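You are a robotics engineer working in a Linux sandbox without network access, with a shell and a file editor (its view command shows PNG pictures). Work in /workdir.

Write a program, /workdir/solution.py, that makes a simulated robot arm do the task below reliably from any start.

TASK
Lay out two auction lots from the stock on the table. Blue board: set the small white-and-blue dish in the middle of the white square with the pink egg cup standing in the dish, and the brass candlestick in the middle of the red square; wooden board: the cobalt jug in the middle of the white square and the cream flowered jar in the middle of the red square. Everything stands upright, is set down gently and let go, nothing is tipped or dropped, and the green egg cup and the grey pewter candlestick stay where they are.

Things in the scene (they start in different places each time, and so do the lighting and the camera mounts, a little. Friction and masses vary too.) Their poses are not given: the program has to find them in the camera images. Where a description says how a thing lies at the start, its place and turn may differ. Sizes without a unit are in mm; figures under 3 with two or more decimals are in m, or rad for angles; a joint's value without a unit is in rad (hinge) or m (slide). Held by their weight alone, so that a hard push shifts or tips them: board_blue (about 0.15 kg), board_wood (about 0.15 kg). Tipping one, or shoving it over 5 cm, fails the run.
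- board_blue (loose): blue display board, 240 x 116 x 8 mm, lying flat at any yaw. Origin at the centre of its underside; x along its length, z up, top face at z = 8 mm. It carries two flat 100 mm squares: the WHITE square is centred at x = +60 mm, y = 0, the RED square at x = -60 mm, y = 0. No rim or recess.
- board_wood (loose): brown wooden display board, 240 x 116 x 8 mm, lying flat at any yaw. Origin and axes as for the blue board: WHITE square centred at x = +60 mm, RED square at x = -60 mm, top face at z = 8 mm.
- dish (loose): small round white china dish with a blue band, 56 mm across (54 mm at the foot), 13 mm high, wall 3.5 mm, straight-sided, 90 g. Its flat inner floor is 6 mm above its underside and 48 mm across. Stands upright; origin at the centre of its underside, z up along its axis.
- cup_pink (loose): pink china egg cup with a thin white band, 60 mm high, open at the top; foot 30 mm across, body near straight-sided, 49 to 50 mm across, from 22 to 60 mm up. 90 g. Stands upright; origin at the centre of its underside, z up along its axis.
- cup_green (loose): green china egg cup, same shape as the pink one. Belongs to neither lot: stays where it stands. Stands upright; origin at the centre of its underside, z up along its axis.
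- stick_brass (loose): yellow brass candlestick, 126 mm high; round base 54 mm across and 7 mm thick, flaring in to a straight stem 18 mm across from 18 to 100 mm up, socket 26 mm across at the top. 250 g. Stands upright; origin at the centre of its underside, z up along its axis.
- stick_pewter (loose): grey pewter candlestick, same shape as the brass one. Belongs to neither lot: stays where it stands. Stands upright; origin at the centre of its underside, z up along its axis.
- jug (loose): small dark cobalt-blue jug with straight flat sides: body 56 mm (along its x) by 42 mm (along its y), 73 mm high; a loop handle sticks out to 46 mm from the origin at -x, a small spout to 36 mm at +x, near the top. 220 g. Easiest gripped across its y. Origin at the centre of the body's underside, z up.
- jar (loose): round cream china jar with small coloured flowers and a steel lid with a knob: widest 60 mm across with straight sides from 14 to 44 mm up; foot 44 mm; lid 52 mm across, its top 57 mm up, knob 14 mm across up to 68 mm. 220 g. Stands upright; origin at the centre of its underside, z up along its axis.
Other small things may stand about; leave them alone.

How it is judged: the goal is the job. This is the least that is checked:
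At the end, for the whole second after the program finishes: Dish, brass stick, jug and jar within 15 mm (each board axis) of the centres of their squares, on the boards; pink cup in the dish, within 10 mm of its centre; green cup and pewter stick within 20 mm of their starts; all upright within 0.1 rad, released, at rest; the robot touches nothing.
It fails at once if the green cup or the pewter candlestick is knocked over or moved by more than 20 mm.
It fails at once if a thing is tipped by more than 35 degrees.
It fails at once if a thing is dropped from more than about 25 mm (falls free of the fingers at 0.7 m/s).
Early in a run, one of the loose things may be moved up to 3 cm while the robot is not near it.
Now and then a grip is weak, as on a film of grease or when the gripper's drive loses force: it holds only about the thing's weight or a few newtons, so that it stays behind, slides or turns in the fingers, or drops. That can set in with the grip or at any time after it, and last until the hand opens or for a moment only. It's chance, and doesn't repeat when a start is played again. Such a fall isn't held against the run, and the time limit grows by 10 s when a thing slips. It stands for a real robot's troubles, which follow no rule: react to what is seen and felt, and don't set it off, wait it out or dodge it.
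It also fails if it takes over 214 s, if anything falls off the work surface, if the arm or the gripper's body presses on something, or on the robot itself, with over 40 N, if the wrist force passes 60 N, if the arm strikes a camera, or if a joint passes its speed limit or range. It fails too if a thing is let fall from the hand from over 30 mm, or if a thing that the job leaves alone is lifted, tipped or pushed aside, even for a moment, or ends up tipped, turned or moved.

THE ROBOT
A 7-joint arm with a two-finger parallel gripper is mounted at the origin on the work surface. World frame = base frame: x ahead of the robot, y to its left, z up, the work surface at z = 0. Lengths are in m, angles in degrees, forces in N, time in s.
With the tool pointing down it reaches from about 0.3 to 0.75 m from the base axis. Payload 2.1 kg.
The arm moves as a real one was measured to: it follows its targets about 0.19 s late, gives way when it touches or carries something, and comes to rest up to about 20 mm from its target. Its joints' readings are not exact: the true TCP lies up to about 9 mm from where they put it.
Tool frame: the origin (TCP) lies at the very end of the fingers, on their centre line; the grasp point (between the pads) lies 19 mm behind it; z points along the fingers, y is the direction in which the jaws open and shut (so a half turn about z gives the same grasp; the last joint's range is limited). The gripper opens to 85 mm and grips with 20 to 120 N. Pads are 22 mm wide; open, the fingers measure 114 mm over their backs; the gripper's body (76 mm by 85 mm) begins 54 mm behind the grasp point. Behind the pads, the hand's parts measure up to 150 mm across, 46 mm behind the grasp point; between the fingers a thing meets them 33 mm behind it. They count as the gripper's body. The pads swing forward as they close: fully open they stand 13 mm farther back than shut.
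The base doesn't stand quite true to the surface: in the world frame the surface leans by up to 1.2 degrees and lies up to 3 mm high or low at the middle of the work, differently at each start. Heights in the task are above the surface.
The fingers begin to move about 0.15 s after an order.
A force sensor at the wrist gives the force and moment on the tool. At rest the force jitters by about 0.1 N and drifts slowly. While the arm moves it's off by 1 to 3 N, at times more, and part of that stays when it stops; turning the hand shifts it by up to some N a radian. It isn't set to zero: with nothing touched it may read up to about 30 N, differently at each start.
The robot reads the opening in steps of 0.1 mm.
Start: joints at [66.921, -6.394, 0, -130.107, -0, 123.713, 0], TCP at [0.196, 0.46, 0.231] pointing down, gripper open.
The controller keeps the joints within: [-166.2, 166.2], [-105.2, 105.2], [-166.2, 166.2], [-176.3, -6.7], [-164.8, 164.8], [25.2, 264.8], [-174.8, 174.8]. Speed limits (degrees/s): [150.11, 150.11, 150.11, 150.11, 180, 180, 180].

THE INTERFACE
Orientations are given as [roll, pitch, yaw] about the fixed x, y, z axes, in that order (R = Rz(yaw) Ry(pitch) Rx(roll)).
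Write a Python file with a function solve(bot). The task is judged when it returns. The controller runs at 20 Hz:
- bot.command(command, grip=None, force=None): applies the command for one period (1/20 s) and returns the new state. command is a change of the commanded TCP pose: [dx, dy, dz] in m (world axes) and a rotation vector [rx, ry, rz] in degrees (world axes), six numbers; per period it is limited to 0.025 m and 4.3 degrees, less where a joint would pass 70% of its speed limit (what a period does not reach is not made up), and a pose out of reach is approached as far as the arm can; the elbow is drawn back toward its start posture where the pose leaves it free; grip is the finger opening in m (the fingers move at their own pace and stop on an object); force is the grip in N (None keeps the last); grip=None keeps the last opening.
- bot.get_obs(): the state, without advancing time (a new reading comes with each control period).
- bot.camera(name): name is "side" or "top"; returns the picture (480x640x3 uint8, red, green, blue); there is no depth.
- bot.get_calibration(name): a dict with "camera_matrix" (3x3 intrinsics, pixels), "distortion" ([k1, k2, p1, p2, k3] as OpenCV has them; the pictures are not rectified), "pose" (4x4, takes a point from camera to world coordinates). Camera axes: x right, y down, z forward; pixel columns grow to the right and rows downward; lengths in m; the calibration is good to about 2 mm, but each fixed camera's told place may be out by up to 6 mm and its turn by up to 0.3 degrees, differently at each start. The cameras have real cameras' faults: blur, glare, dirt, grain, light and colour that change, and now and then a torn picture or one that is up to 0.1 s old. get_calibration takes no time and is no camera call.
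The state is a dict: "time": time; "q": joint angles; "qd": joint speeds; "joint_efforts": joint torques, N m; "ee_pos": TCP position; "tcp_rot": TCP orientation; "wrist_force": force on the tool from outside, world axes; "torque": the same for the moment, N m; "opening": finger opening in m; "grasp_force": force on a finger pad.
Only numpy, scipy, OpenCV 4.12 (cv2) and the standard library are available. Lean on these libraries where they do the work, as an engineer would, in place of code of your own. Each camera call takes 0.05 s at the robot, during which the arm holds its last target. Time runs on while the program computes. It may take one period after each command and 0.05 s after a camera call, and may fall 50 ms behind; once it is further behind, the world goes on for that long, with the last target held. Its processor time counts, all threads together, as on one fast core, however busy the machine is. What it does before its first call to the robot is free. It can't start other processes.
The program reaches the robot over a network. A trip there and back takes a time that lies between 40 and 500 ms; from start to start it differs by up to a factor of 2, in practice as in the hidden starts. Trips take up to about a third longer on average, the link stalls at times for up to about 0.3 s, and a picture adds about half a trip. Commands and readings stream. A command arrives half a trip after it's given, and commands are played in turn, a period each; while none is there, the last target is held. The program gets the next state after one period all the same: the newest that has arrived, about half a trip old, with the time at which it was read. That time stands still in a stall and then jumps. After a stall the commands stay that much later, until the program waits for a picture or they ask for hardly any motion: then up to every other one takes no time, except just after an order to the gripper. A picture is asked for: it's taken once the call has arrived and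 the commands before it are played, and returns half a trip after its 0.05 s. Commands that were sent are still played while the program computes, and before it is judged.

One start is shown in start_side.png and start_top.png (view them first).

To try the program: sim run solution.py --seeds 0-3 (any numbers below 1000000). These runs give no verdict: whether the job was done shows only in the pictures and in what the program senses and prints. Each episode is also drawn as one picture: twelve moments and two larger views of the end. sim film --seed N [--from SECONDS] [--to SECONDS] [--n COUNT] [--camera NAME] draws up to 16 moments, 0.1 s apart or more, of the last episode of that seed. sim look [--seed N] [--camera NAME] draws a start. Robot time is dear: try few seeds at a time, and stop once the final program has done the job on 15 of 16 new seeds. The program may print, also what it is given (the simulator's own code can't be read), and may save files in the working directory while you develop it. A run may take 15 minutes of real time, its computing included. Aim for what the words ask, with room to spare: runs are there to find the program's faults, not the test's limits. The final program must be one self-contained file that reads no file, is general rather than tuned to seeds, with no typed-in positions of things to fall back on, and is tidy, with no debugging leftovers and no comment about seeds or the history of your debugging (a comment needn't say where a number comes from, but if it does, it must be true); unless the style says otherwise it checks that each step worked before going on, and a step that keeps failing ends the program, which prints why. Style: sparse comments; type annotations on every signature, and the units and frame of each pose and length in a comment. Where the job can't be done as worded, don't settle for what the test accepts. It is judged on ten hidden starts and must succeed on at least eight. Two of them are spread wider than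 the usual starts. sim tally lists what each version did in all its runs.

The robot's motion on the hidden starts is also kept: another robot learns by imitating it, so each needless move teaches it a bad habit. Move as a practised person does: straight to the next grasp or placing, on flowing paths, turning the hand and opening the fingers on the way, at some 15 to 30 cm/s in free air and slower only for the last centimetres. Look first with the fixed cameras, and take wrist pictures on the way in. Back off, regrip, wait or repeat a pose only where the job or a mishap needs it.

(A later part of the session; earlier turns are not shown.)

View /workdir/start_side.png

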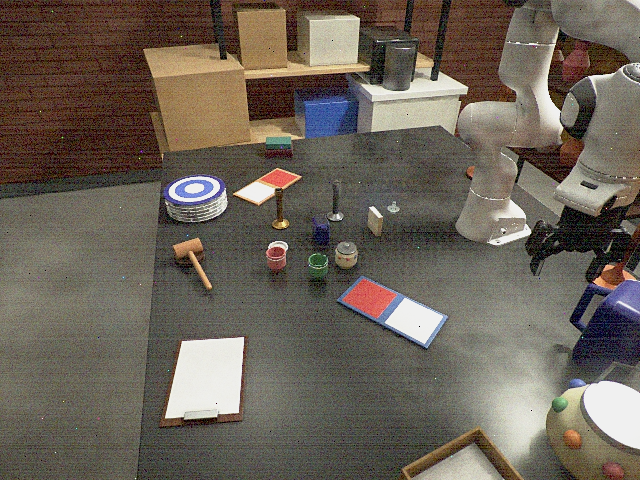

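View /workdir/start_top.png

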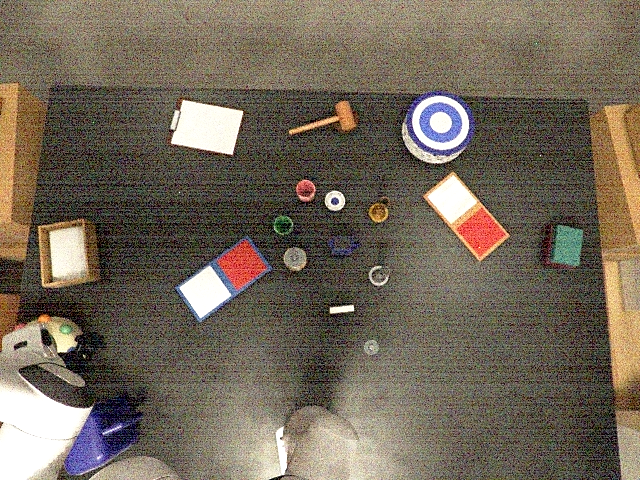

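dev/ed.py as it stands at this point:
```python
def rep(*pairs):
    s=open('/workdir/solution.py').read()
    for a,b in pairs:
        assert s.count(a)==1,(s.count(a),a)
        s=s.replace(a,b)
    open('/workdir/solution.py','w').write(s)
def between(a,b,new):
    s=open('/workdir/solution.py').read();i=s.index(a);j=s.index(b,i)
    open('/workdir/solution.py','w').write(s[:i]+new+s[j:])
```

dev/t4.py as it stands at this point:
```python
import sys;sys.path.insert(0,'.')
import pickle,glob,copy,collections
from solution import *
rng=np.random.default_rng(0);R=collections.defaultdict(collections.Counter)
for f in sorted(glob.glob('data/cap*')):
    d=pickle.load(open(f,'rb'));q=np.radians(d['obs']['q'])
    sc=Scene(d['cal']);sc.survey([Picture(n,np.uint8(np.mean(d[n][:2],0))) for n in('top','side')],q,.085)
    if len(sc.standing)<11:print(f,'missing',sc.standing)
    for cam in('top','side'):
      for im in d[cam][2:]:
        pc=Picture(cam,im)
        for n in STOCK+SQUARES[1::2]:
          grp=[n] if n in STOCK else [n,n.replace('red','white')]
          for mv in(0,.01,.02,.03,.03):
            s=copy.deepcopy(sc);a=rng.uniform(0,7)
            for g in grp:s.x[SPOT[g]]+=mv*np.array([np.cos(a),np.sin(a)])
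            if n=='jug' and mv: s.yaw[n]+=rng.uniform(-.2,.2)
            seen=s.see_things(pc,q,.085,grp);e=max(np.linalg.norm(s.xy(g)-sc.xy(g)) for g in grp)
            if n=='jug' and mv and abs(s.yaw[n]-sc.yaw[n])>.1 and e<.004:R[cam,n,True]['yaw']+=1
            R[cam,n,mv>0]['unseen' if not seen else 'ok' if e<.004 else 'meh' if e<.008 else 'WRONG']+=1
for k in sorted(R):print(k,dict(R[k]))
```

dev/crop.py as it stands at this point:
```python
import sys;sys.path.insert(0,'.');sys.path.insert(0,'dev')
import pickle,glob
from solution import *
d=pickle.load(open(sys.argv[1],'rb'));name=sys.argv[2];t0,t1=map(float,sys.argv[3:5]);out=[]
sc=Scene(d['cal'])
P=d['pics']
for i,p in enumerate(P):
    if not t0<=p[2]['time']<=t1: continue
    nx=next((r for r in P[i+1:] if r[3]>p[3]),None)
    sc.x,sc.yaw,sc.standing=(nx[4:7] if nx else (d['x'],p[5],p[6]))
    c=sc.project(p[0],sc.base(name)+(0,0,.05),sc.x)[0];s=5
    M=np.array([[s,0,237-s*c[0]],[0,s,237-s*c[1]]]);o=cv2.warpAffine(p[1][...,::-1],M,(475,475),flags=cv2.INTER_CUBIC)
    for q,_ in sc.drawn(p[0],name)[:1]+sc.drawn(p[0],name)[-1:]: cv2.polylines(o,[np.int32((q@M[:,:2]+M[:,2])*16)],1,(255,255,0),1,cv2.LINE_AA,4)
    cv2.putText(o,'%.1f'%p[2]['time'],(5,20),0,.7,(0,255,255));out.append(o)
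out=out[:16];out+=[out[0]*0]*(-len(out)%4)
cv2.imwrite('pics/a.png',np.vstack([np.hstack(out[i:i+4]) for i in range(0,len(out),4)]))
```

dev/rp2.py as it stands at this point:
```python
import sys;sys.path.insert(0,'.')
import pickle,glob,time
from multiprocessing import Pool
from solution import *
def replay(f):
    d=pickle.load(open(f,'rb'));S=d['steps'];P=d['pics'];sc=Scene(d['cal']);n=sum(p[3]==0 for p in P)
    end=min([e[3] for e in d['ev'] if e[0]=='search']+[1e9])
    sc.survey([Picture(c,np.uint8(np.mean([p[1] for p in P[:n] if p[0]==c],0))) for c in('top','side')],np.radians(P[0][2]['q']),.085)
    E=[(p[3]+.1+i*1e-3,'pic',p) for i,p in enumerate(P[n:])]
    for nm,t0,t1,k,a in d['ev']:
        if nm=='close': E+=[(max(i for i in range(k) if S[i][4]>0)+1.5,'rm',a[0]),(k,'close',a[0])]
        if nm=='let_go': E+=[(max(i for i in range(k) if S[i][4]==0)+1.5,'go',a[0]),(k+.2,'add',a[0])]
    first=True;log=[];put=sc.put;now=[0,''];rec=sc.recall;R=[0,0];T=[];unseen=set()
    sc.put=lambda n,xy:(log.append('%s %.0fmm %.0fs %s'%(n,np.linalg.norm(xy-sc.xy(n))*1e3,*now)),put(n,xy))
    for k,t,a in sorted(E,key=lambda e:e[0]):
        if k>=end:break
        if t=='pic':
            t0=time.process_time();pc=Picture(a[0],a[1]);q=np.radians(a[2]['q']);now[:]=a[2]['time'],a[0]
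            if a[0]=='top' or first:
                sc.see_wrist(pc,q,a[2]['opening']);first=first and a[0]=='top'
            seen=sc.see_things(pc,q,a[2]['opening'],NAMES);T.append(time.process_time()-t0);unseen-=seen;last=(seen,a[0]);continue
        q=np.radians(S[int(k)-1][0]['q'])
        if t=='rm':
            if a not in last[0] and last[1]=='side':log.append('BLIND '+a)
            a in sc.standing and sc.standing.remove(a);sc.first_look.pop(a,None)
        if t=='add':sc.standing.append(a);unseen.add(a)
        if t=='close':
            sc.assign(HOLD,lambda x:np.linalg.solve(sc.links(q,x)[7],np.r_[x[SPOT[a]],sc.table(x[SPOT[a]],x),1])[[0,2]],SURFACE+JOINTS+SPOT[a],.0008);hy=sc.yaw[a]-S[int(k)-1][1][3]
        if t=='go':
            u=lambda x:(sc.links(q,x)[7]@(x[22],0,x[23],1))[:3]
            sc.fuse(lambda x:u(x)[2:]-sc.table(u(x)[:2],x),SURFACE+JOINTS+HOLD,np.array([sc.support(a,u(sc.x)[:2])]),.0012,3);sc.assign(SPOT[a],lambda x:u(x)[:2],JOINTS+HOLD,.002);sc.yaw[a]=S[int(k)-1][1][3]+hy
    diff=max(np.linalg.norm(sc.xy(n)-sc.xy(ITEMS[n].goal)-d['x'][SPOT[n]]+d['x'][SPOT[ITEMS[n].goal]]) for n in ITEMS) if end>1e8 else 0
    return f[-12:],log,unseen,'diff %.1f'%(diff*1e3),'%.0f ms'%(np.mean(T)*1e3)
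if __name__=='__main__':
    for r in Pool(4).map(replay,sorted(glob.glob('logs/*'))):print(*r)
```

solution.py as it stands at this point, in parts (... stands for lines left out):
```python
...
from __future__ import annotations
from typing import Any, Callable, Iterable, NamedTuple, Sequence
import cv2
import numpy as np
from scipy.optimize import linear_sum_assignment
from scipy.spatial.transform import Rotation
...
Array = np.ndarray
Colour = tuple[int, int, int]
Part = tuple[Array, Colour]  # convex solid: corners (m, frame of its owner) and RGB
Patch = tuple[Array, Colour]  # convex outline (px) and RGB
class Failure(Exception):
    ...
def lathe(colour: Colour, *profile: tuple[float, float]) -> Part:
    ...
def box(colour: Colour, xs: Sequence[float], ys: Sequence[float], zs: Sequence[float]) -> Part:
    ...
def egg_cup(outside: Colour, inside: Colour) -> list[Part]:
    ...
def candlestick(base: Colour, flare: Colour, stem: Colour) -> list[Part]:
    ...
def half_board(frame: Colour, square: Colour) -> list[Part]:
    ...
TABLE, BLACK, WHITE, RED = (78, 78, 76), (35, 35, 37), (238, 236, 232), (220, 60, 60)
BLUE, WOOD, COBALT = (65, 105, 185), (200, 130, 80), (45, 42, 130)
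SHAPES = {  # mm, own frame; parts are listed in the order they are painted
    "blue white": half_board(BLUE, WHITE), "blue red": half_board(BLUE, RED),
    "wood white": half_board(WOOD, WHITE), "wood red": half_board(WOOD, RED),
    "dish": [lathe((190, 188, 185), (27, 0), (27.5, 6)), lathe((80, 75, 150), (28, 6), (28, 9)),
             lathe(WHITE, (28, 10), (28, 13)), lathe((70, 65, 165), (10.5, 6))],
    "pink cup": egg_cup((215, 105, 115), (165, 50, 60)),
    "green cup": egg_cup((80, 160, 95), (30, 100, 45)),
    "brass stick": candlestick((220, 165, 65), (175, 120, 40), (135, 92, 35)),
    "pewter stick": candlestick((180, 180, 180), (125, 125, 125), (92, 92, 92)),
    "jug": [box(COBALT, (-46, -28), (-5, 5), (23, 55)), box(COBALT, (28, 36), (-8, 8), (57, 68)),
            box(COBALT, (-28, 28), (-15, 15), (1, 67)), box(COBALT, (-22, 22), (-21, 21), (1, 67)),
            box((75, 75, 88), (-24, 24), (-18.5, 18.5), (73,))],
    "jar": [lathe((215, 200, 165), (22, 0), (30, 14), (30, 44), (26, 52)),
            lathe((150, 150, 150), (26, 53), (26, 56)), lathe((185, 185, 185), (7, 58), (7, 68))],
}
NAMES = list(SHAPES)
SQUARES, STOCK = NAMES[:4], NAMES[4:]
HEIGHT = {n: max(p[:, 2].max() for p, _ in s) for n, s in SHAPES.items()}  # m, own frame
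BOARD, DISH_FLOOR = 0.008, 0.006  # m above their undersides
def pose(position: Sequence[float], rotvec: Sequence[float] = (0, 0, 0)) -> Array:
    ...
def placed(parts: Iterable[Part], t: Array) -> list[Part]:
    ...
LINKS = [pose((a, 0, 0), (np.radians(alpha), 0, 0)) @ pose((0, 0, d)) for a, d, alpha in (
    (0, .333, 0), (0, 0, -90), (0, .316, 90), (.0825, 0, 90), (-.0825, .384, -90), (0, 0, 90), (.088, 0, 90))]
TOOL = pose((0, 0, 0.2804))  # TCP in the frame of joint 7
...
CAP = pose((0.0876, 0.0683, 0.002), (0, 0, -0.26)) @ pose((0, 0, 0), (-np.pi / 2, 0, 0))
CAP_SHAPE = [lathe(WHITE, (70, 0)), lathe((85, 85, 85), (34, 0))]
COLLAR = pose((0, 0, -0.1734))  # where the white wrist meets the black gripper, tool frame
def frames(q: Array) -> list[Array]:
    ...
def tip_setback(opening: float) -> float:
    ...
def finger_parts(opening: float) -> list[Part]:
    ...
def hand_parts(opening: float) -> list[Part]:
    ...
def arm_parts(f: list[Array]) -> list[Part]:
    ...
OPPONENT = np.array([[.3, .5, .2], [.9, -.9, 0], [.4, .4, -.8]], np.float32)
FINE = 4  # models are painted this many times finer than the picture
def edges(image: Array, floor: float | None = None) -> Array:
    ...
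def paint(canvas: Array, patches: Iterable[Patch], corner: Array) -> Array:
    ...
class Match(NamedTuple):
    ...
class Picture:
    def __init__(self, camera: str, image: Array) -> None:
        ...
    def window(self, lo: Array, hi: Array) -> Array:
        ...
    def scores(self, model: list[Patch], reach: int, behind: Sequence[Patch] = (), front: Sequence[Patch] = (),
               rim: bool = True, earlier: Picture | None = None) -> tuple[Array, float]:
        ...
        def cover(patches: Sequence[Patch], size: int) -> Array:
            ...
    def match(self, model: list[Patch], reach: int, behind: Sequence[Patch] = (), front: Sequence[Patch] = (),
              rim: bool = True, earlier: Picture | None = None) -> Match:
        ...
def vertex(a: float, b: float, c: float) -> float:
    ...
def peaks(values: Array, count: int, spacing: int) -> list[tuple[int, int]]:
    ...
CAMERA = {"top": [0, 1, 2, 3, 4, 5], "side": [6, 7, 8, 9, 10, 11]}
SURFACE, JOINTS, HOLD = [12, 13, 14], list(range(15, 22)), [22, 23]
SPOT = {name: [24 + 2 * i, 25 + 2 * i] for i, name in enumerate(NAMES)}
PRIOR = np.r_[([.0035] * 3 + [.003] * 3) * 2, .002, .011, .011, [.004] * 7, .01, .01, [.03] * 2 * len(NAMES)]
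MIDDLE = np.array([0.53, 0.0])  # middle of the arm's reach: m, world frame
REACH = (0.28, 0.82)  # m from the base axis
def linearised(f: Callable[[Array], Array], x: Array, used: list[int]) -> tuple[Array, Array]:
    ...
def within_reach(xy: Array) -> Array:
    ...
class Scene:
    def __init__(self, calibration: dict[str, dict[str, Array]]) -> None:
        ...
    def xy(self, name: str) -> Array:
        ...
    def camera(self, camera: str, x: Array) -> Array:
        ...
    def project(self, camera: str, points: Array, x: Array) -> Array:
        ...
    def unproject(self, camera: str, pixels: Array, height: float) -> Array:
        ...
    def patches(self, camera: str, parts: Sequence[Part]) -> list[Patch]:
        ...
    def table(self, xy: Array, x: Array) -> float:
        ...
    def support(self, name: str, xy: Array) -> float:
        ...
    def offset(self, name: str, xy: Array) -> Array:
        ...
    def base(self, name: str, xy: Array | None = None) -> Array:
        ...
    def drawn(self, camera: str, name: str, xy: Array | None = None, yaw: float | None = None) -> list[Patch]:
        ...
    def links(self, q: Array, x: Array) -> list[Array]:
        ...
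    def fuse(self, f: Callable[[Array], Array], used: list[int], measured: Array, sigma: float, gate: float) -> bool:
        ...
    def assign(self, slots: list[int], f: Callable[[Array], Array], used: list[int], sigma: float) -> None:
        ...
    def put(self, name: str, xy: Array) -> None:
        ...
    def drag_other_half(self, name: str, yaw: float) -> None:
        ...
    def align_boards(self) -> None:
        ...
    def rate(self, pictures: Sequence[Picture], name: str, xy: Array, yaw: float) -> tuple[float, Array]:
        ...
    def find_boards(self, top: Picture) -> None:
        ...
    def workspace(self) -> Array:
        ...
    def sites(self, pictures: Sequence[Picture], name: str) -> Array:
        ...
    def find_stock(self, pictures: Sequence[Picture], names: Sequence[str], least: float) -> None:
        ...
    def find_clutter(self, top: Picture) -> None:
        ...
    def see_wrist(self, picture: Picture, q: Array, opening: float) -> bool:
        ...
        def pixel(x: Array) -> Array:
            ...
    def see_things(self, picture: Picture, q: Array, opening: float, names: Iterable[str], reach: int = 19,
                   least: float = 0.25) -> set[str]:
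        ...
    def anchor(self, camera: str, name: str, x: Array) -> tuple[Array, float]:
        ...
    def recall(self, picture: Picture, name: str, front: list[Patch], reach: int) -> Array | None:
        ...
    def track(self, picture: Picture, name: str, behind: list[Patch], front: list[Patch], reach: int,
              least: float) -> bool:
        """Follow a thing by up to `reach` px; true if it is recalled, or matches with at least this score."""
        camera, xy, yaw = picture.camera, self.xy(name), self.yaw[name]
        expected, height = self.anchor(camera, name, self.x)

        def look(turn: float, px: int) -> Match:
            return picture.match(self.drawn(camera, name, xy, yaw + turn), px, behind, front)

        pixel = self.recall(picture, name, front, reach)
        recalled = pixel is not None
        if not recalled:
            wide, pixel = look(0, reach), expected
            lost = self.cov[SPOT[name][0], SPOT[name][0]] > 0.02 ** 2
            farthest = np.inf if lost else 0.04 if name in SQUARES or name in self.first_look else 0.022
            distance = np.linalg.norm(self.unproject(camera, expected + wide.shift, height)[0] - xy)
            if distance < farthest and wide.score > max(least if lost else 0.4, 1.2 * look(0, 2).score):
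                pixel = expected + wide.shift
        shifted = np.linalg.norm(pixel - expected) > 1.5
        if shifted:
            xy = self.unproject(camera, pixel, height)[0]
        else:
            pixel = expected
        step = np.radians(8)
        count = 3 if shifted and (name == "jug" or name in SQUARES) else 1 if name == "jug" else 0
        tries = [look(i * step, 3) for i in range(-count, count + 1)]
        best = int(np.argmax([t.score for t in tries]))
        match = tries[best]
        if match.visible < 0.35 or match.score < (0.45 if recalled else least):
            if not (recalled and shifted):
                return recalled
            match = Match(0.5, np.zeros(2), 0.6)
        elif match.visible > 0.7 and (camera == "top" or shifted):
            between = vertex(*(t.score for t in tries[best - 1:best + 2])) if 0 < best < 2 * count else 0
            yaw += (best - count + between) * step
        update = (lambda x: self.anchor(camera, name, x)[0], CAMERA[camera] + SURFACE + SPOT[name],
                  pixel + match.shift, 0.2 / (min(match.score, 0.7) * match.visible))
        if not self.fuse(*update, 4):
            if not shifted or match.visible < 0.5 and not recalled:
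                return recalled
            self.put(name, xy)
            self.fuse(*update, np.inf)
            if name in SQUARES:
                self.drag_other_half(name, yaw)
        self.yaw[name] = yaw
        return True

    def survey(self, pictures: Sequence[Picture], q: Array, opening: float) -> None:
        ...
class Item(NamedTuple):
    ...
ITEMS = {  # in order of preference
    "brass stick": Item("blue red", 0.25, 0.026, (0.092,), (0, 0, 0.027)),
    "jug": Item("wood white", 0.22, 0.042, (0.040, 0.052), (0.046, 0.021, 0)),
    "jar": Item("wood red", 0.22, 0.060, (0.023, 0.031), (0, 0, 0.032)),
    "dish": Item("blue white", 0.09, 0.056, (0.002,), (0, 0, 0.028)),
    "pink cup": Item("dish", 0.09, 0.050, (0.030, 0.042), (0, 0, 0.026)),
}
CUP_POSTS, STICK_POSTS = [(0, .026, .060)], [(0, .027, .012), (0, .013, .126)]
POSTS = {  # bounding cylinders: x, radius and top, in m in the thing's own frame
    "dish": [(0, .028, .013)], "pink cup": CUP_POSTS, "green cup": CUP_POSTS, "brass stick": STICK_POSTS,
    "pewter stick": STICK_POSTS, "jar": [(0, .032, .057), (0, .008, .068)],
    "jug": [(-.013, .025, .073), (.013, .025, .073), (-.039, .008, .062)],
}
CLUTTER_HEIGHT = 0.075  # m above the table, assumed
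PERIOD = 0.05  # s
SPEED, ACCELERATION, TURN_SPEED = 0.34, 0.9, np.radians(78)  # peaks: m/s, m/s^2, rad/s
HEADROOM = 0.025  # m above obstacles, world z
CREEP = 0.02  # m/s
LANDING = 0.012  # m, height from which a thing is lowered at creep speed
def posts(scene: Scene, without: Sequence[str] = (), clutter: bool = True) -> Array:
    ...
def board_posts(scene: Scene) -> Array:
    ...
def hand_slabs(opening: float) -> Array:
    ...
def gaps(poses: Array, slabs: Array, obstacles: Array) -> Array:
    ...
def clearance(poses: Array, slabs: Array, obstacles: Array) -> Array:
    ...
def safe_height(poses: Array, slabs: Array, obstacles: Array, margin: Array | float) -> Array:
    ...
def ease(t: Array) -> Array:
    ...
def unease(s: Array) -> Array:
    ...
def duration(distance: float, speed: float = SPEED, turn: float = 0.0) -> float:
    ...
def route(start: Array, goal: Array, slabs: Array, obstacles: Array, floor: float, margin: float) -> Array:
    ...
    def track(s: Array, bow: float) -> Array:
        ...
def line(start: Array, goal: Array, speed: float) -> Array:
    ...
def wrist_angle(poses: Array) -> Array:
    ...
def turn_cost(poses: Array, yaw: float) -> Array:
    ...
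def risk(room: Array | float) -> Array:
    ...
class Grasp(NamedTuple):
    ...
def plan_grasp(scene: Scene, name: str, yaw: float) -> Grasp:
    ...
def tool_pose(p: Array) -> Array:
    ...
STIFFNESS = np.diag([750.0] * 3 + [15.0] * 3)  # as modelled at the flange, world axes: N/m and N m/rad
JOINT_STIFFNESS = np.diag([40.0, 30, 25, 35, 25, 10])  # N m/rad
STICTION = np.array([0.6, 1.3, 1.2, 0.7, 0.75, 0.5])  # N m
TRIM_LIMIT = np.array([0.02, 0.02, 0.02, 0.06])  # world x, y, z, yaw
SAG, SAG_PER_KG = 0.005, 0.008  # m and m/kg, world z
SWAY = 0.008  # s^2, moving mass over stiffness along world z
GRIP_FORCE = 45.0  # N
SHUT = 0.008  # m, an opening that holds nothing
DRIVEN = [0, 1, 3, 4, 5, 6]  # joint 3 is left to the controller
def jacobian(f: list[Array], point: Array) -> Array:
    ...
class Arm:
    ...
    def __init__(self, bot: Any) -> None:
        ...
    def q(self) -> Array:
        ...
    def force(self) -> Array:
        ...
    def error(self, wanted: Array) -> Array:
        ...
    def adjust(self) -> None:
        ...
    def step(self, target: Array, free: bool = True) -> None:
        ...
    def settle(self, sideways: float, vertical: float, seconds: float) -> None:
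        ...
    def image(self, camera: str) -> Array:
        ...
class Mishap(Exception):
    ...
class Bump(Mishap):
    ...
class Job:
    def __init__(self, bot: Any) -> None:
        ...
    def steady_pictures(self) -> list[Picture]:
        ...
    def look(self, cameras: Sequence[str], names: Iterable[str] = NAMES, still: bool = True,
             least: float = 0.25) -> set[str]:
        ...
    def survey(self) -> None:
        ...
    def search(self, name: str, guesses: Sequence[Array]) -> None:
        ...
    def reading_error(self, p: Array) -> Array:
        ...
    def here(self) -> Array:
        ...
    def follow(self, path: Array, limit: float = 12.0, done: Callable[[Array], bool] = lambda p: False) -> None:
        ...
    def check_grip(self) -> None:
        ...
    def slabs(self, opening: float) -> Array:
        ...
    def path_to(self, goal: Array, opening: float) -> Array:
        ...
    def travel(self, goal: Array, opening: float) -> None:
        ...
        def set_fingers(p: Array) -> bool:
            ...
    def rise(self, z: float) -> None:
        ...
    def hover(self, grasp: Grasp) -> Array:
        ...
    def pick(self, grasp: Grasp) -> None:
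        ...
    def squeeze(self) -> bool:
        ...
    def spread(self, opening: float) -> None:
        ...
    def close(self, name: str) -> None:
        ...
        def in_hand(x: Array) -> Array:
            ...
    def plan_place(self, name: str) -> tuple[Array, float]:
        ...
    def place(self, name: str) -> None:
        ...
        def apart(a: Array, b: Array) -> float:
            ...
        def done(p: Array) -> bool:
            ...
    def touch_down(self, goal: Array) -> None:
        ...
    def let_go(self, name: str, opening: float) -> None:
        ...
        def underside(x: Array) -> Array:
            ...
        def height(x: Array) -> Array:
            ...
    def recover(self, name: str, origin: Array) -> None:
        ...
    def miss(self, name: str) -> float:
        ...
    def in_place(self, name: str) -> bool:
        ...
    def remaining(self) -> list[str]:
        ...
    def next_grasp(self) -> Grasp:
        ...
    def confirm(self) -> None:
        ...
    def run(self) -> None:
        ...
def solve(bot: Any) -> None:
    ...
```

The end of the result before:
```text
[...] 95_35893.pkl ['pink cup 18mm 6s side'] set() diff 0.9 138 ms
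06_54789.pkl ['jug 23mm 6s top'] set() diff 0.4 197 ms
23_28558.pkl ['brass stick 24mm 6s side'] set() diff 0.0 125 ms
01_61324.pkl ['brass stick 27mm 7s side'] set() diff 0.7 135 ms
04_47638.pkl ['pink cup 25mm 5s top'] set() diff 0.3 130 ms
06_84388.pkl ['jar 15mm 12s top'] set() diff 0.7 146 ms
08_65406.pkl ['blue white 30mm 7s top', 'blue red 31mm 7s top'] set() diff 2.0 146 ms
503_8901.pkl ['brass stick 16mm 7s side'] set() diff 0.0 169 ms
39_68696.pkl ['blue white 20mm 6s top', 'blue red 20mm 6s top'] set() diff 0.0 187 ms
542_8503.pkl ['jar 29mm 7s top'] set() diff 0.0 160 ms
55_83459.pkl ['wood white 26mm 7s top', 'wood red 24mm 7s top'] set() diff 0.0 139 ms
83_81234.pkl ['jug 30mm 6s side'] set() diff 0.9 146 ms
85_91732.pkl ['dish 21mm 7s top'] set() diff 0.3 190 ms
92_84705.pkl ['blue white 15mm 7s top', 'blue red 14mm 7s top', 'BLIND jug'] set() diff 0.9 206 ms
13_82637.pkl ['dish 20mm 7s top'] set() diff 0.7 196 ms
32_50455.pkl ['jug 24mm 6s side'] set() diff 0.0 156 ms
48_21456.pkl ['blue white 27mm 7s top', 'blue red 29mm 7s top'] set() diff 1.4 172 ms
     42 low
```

```bash
cd /workdir; python3 - <<'E'
import sys;sys.path.insert(0,'dev')
from ed import *
between("        if not recalled:\n            wide","        shifted = np",'''        if not recalled:
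            pixel, near = expected, look(0, 2)
            if near.visible < 0.2:
                return False
            if near.score < 0.75:
                wide = look(0, reach)
                lost = self.cov[SPOT[name][0], SPOT[name][0]] > 0.02 ** 2
                farthest = np.inf if lost else 0.04 if name in SQUARES or name in self.first_look else 0.022
                distance = np.linalg.norm(self.unproject(camera, expected + wide.shift, height)[0] - xy)
                if distance < farthest and wide.score > max(least if lost else 0.4, 1.2 * near.score):
                    pixel = expected + wide.shift
''')
rep(("""        else:
            pixel = expected
        step""","""        elif recalled and camera == "side":
            return True
        else:
            pixel = expected
        step"""))
E
sed -i 's/diff=max(np.linalg.norm(sc.xy(n)-sc.xy(ITEMS\[n\].goal)-d\[.x.\]\[SPOT\[n\]\]+d\[.x.\]\[SPOT\[ITEMS\[n\].goal\]\]) for n in ITEMS) if end>1e8 else 0/diff,who=max((np.linalg.norm(sc.xy(n)-sc.xy(ITEMS[n].goal)-d["x"][SPOT[n]]+d["x"][SPOT[ITEMS[n].goal]]),n) for n in ITEMS) if end>1e8 else (0,"")/; s/%(diff\*1e3),/%(diff*1e3),who,/' dev/rp2.py; python3 dev/rp2.py; python3 dev/t4.py | grep -E "WRONG|unseen|meh|yaw"; python3 dev/crop.py logs/1799221261_82965.pkl dish 38 60
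```

View /workdir/pics/a.png

```text
28_17351.pkl ['brass stick 16mm 6s side'] set() diff 0.9 jar 112 ms
59_31723.pkl ['dish 20mm 6s side'] set() diff 0.5 jar 107 ms
60_46474.pkl ['blue white 18mm 7s top', 'blue red 18mm 7s top'] set() diff 0.8 dish 128 ms
61_82965.pkl ['dish 21mm 12s top'] set() diff 4.0 dish 109 ms
67_99817.pkl ['jug 29mm 5s side', 'brass stick 10mm 13s side'] set() diff 0.9 dish 111 ms
08_82886.pkl ['pink cup 25mm 7s top'] set() diff 3.2 dish 164 ms
09_10164.pkl ['blue white 18mm 6s side', 'blue red 17mm 6s side'] set() diff 0.6 dish 108 ms
14_37803.pkl ['jug 24mm 6s side'] set() diff 0.5 pink cup 110 ms
14_97602.pkl ['dish 20mm 8s top'] set() diff 0.8 dish 161 ms
792_5517.pkl ['dish 22mm 6s top'] set() diff 0.5 dish 151 ms
95_35893.pkl ['pink cup 18mm 6s side'] set() diff 0.9 dish 150 ms
06_54789.pkl ['jug 23mm 6s top'] set() diff 0.5 jar 151 ms
23_28558.pkl ['brass stick 24mm 6s side'] set() diff 0.0  101 ms
01_61324.pkl ['brass stick 27mm 7s side'] set() diff 0.5 dish 105 ms
04_47638.pkl ['pink cup 25mm 5s top'] set() diff 0.4 pink cup 158 ms
06_84388.pkl ['jar 16mm 12s top'] set() diff 0.8 dish 150 ms
08_65406.pkl ['blue white 30mm 7s top', 'blue red 31mm 7s top'] set() diff 2.2 pink cup 106 ms
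503_8901.pkl ['brass stick 16mm 7s side'] set() diff 0.0  136 ms
39_68696.pkl ['blue white 20mm 6s top', 'blue red 20mm 6s top'] set() diff 0.0  133 ms
542_8503.pkl ['jar 29mm 7s top'] set() diff 0.0  101 ms
55_83459.pkl ['wood white 26mm 7s top', 'wood red 24mm 7s top'] set() diff 0.0  90 ms
83_81234.pkl ['jug 30mm 6s side'] set() diff 0.7 dish 99 ms
85_91732.pkl ['dish 21mm 7s top'] set() diff 0.2 jug 136 ms
92_84705.pkl ['blue white 15mm 7s top', 'blue red 14mm 7s top', 'BLIND jug'] set() diff 0.9 dish 157 ms
13_82637.pkl ['dish 20mm 7s top'] set() diff 0.8 dish 124 ms
32_50455.pkl ['jug 24mm 6s side'] set() diff 0.0  127 ms
48_21456.pkl ['blue white 27mm 7s top', 'blue red 29mm 7s top'] set() diff 1.4 pink cup 99 ms
('side', 'blue red', True) {'ok': 92, 'WRONG': 3, 'unseen': 1}
('side', 'brass stick', True) {'ok': 95, 'WRONG': 1}
('side', 'jug', True) {'ok': 96, 'yaw': 4}
('side', 'pewter stick', True) {'ok': 95, 'WRONG': 1}
('side', 'wood red', True) {'ok': 94, 'WRONG': 1, 'unseen': 1}
('top', 'jug', True) {'ok': 96, 'yaw': 7}
```

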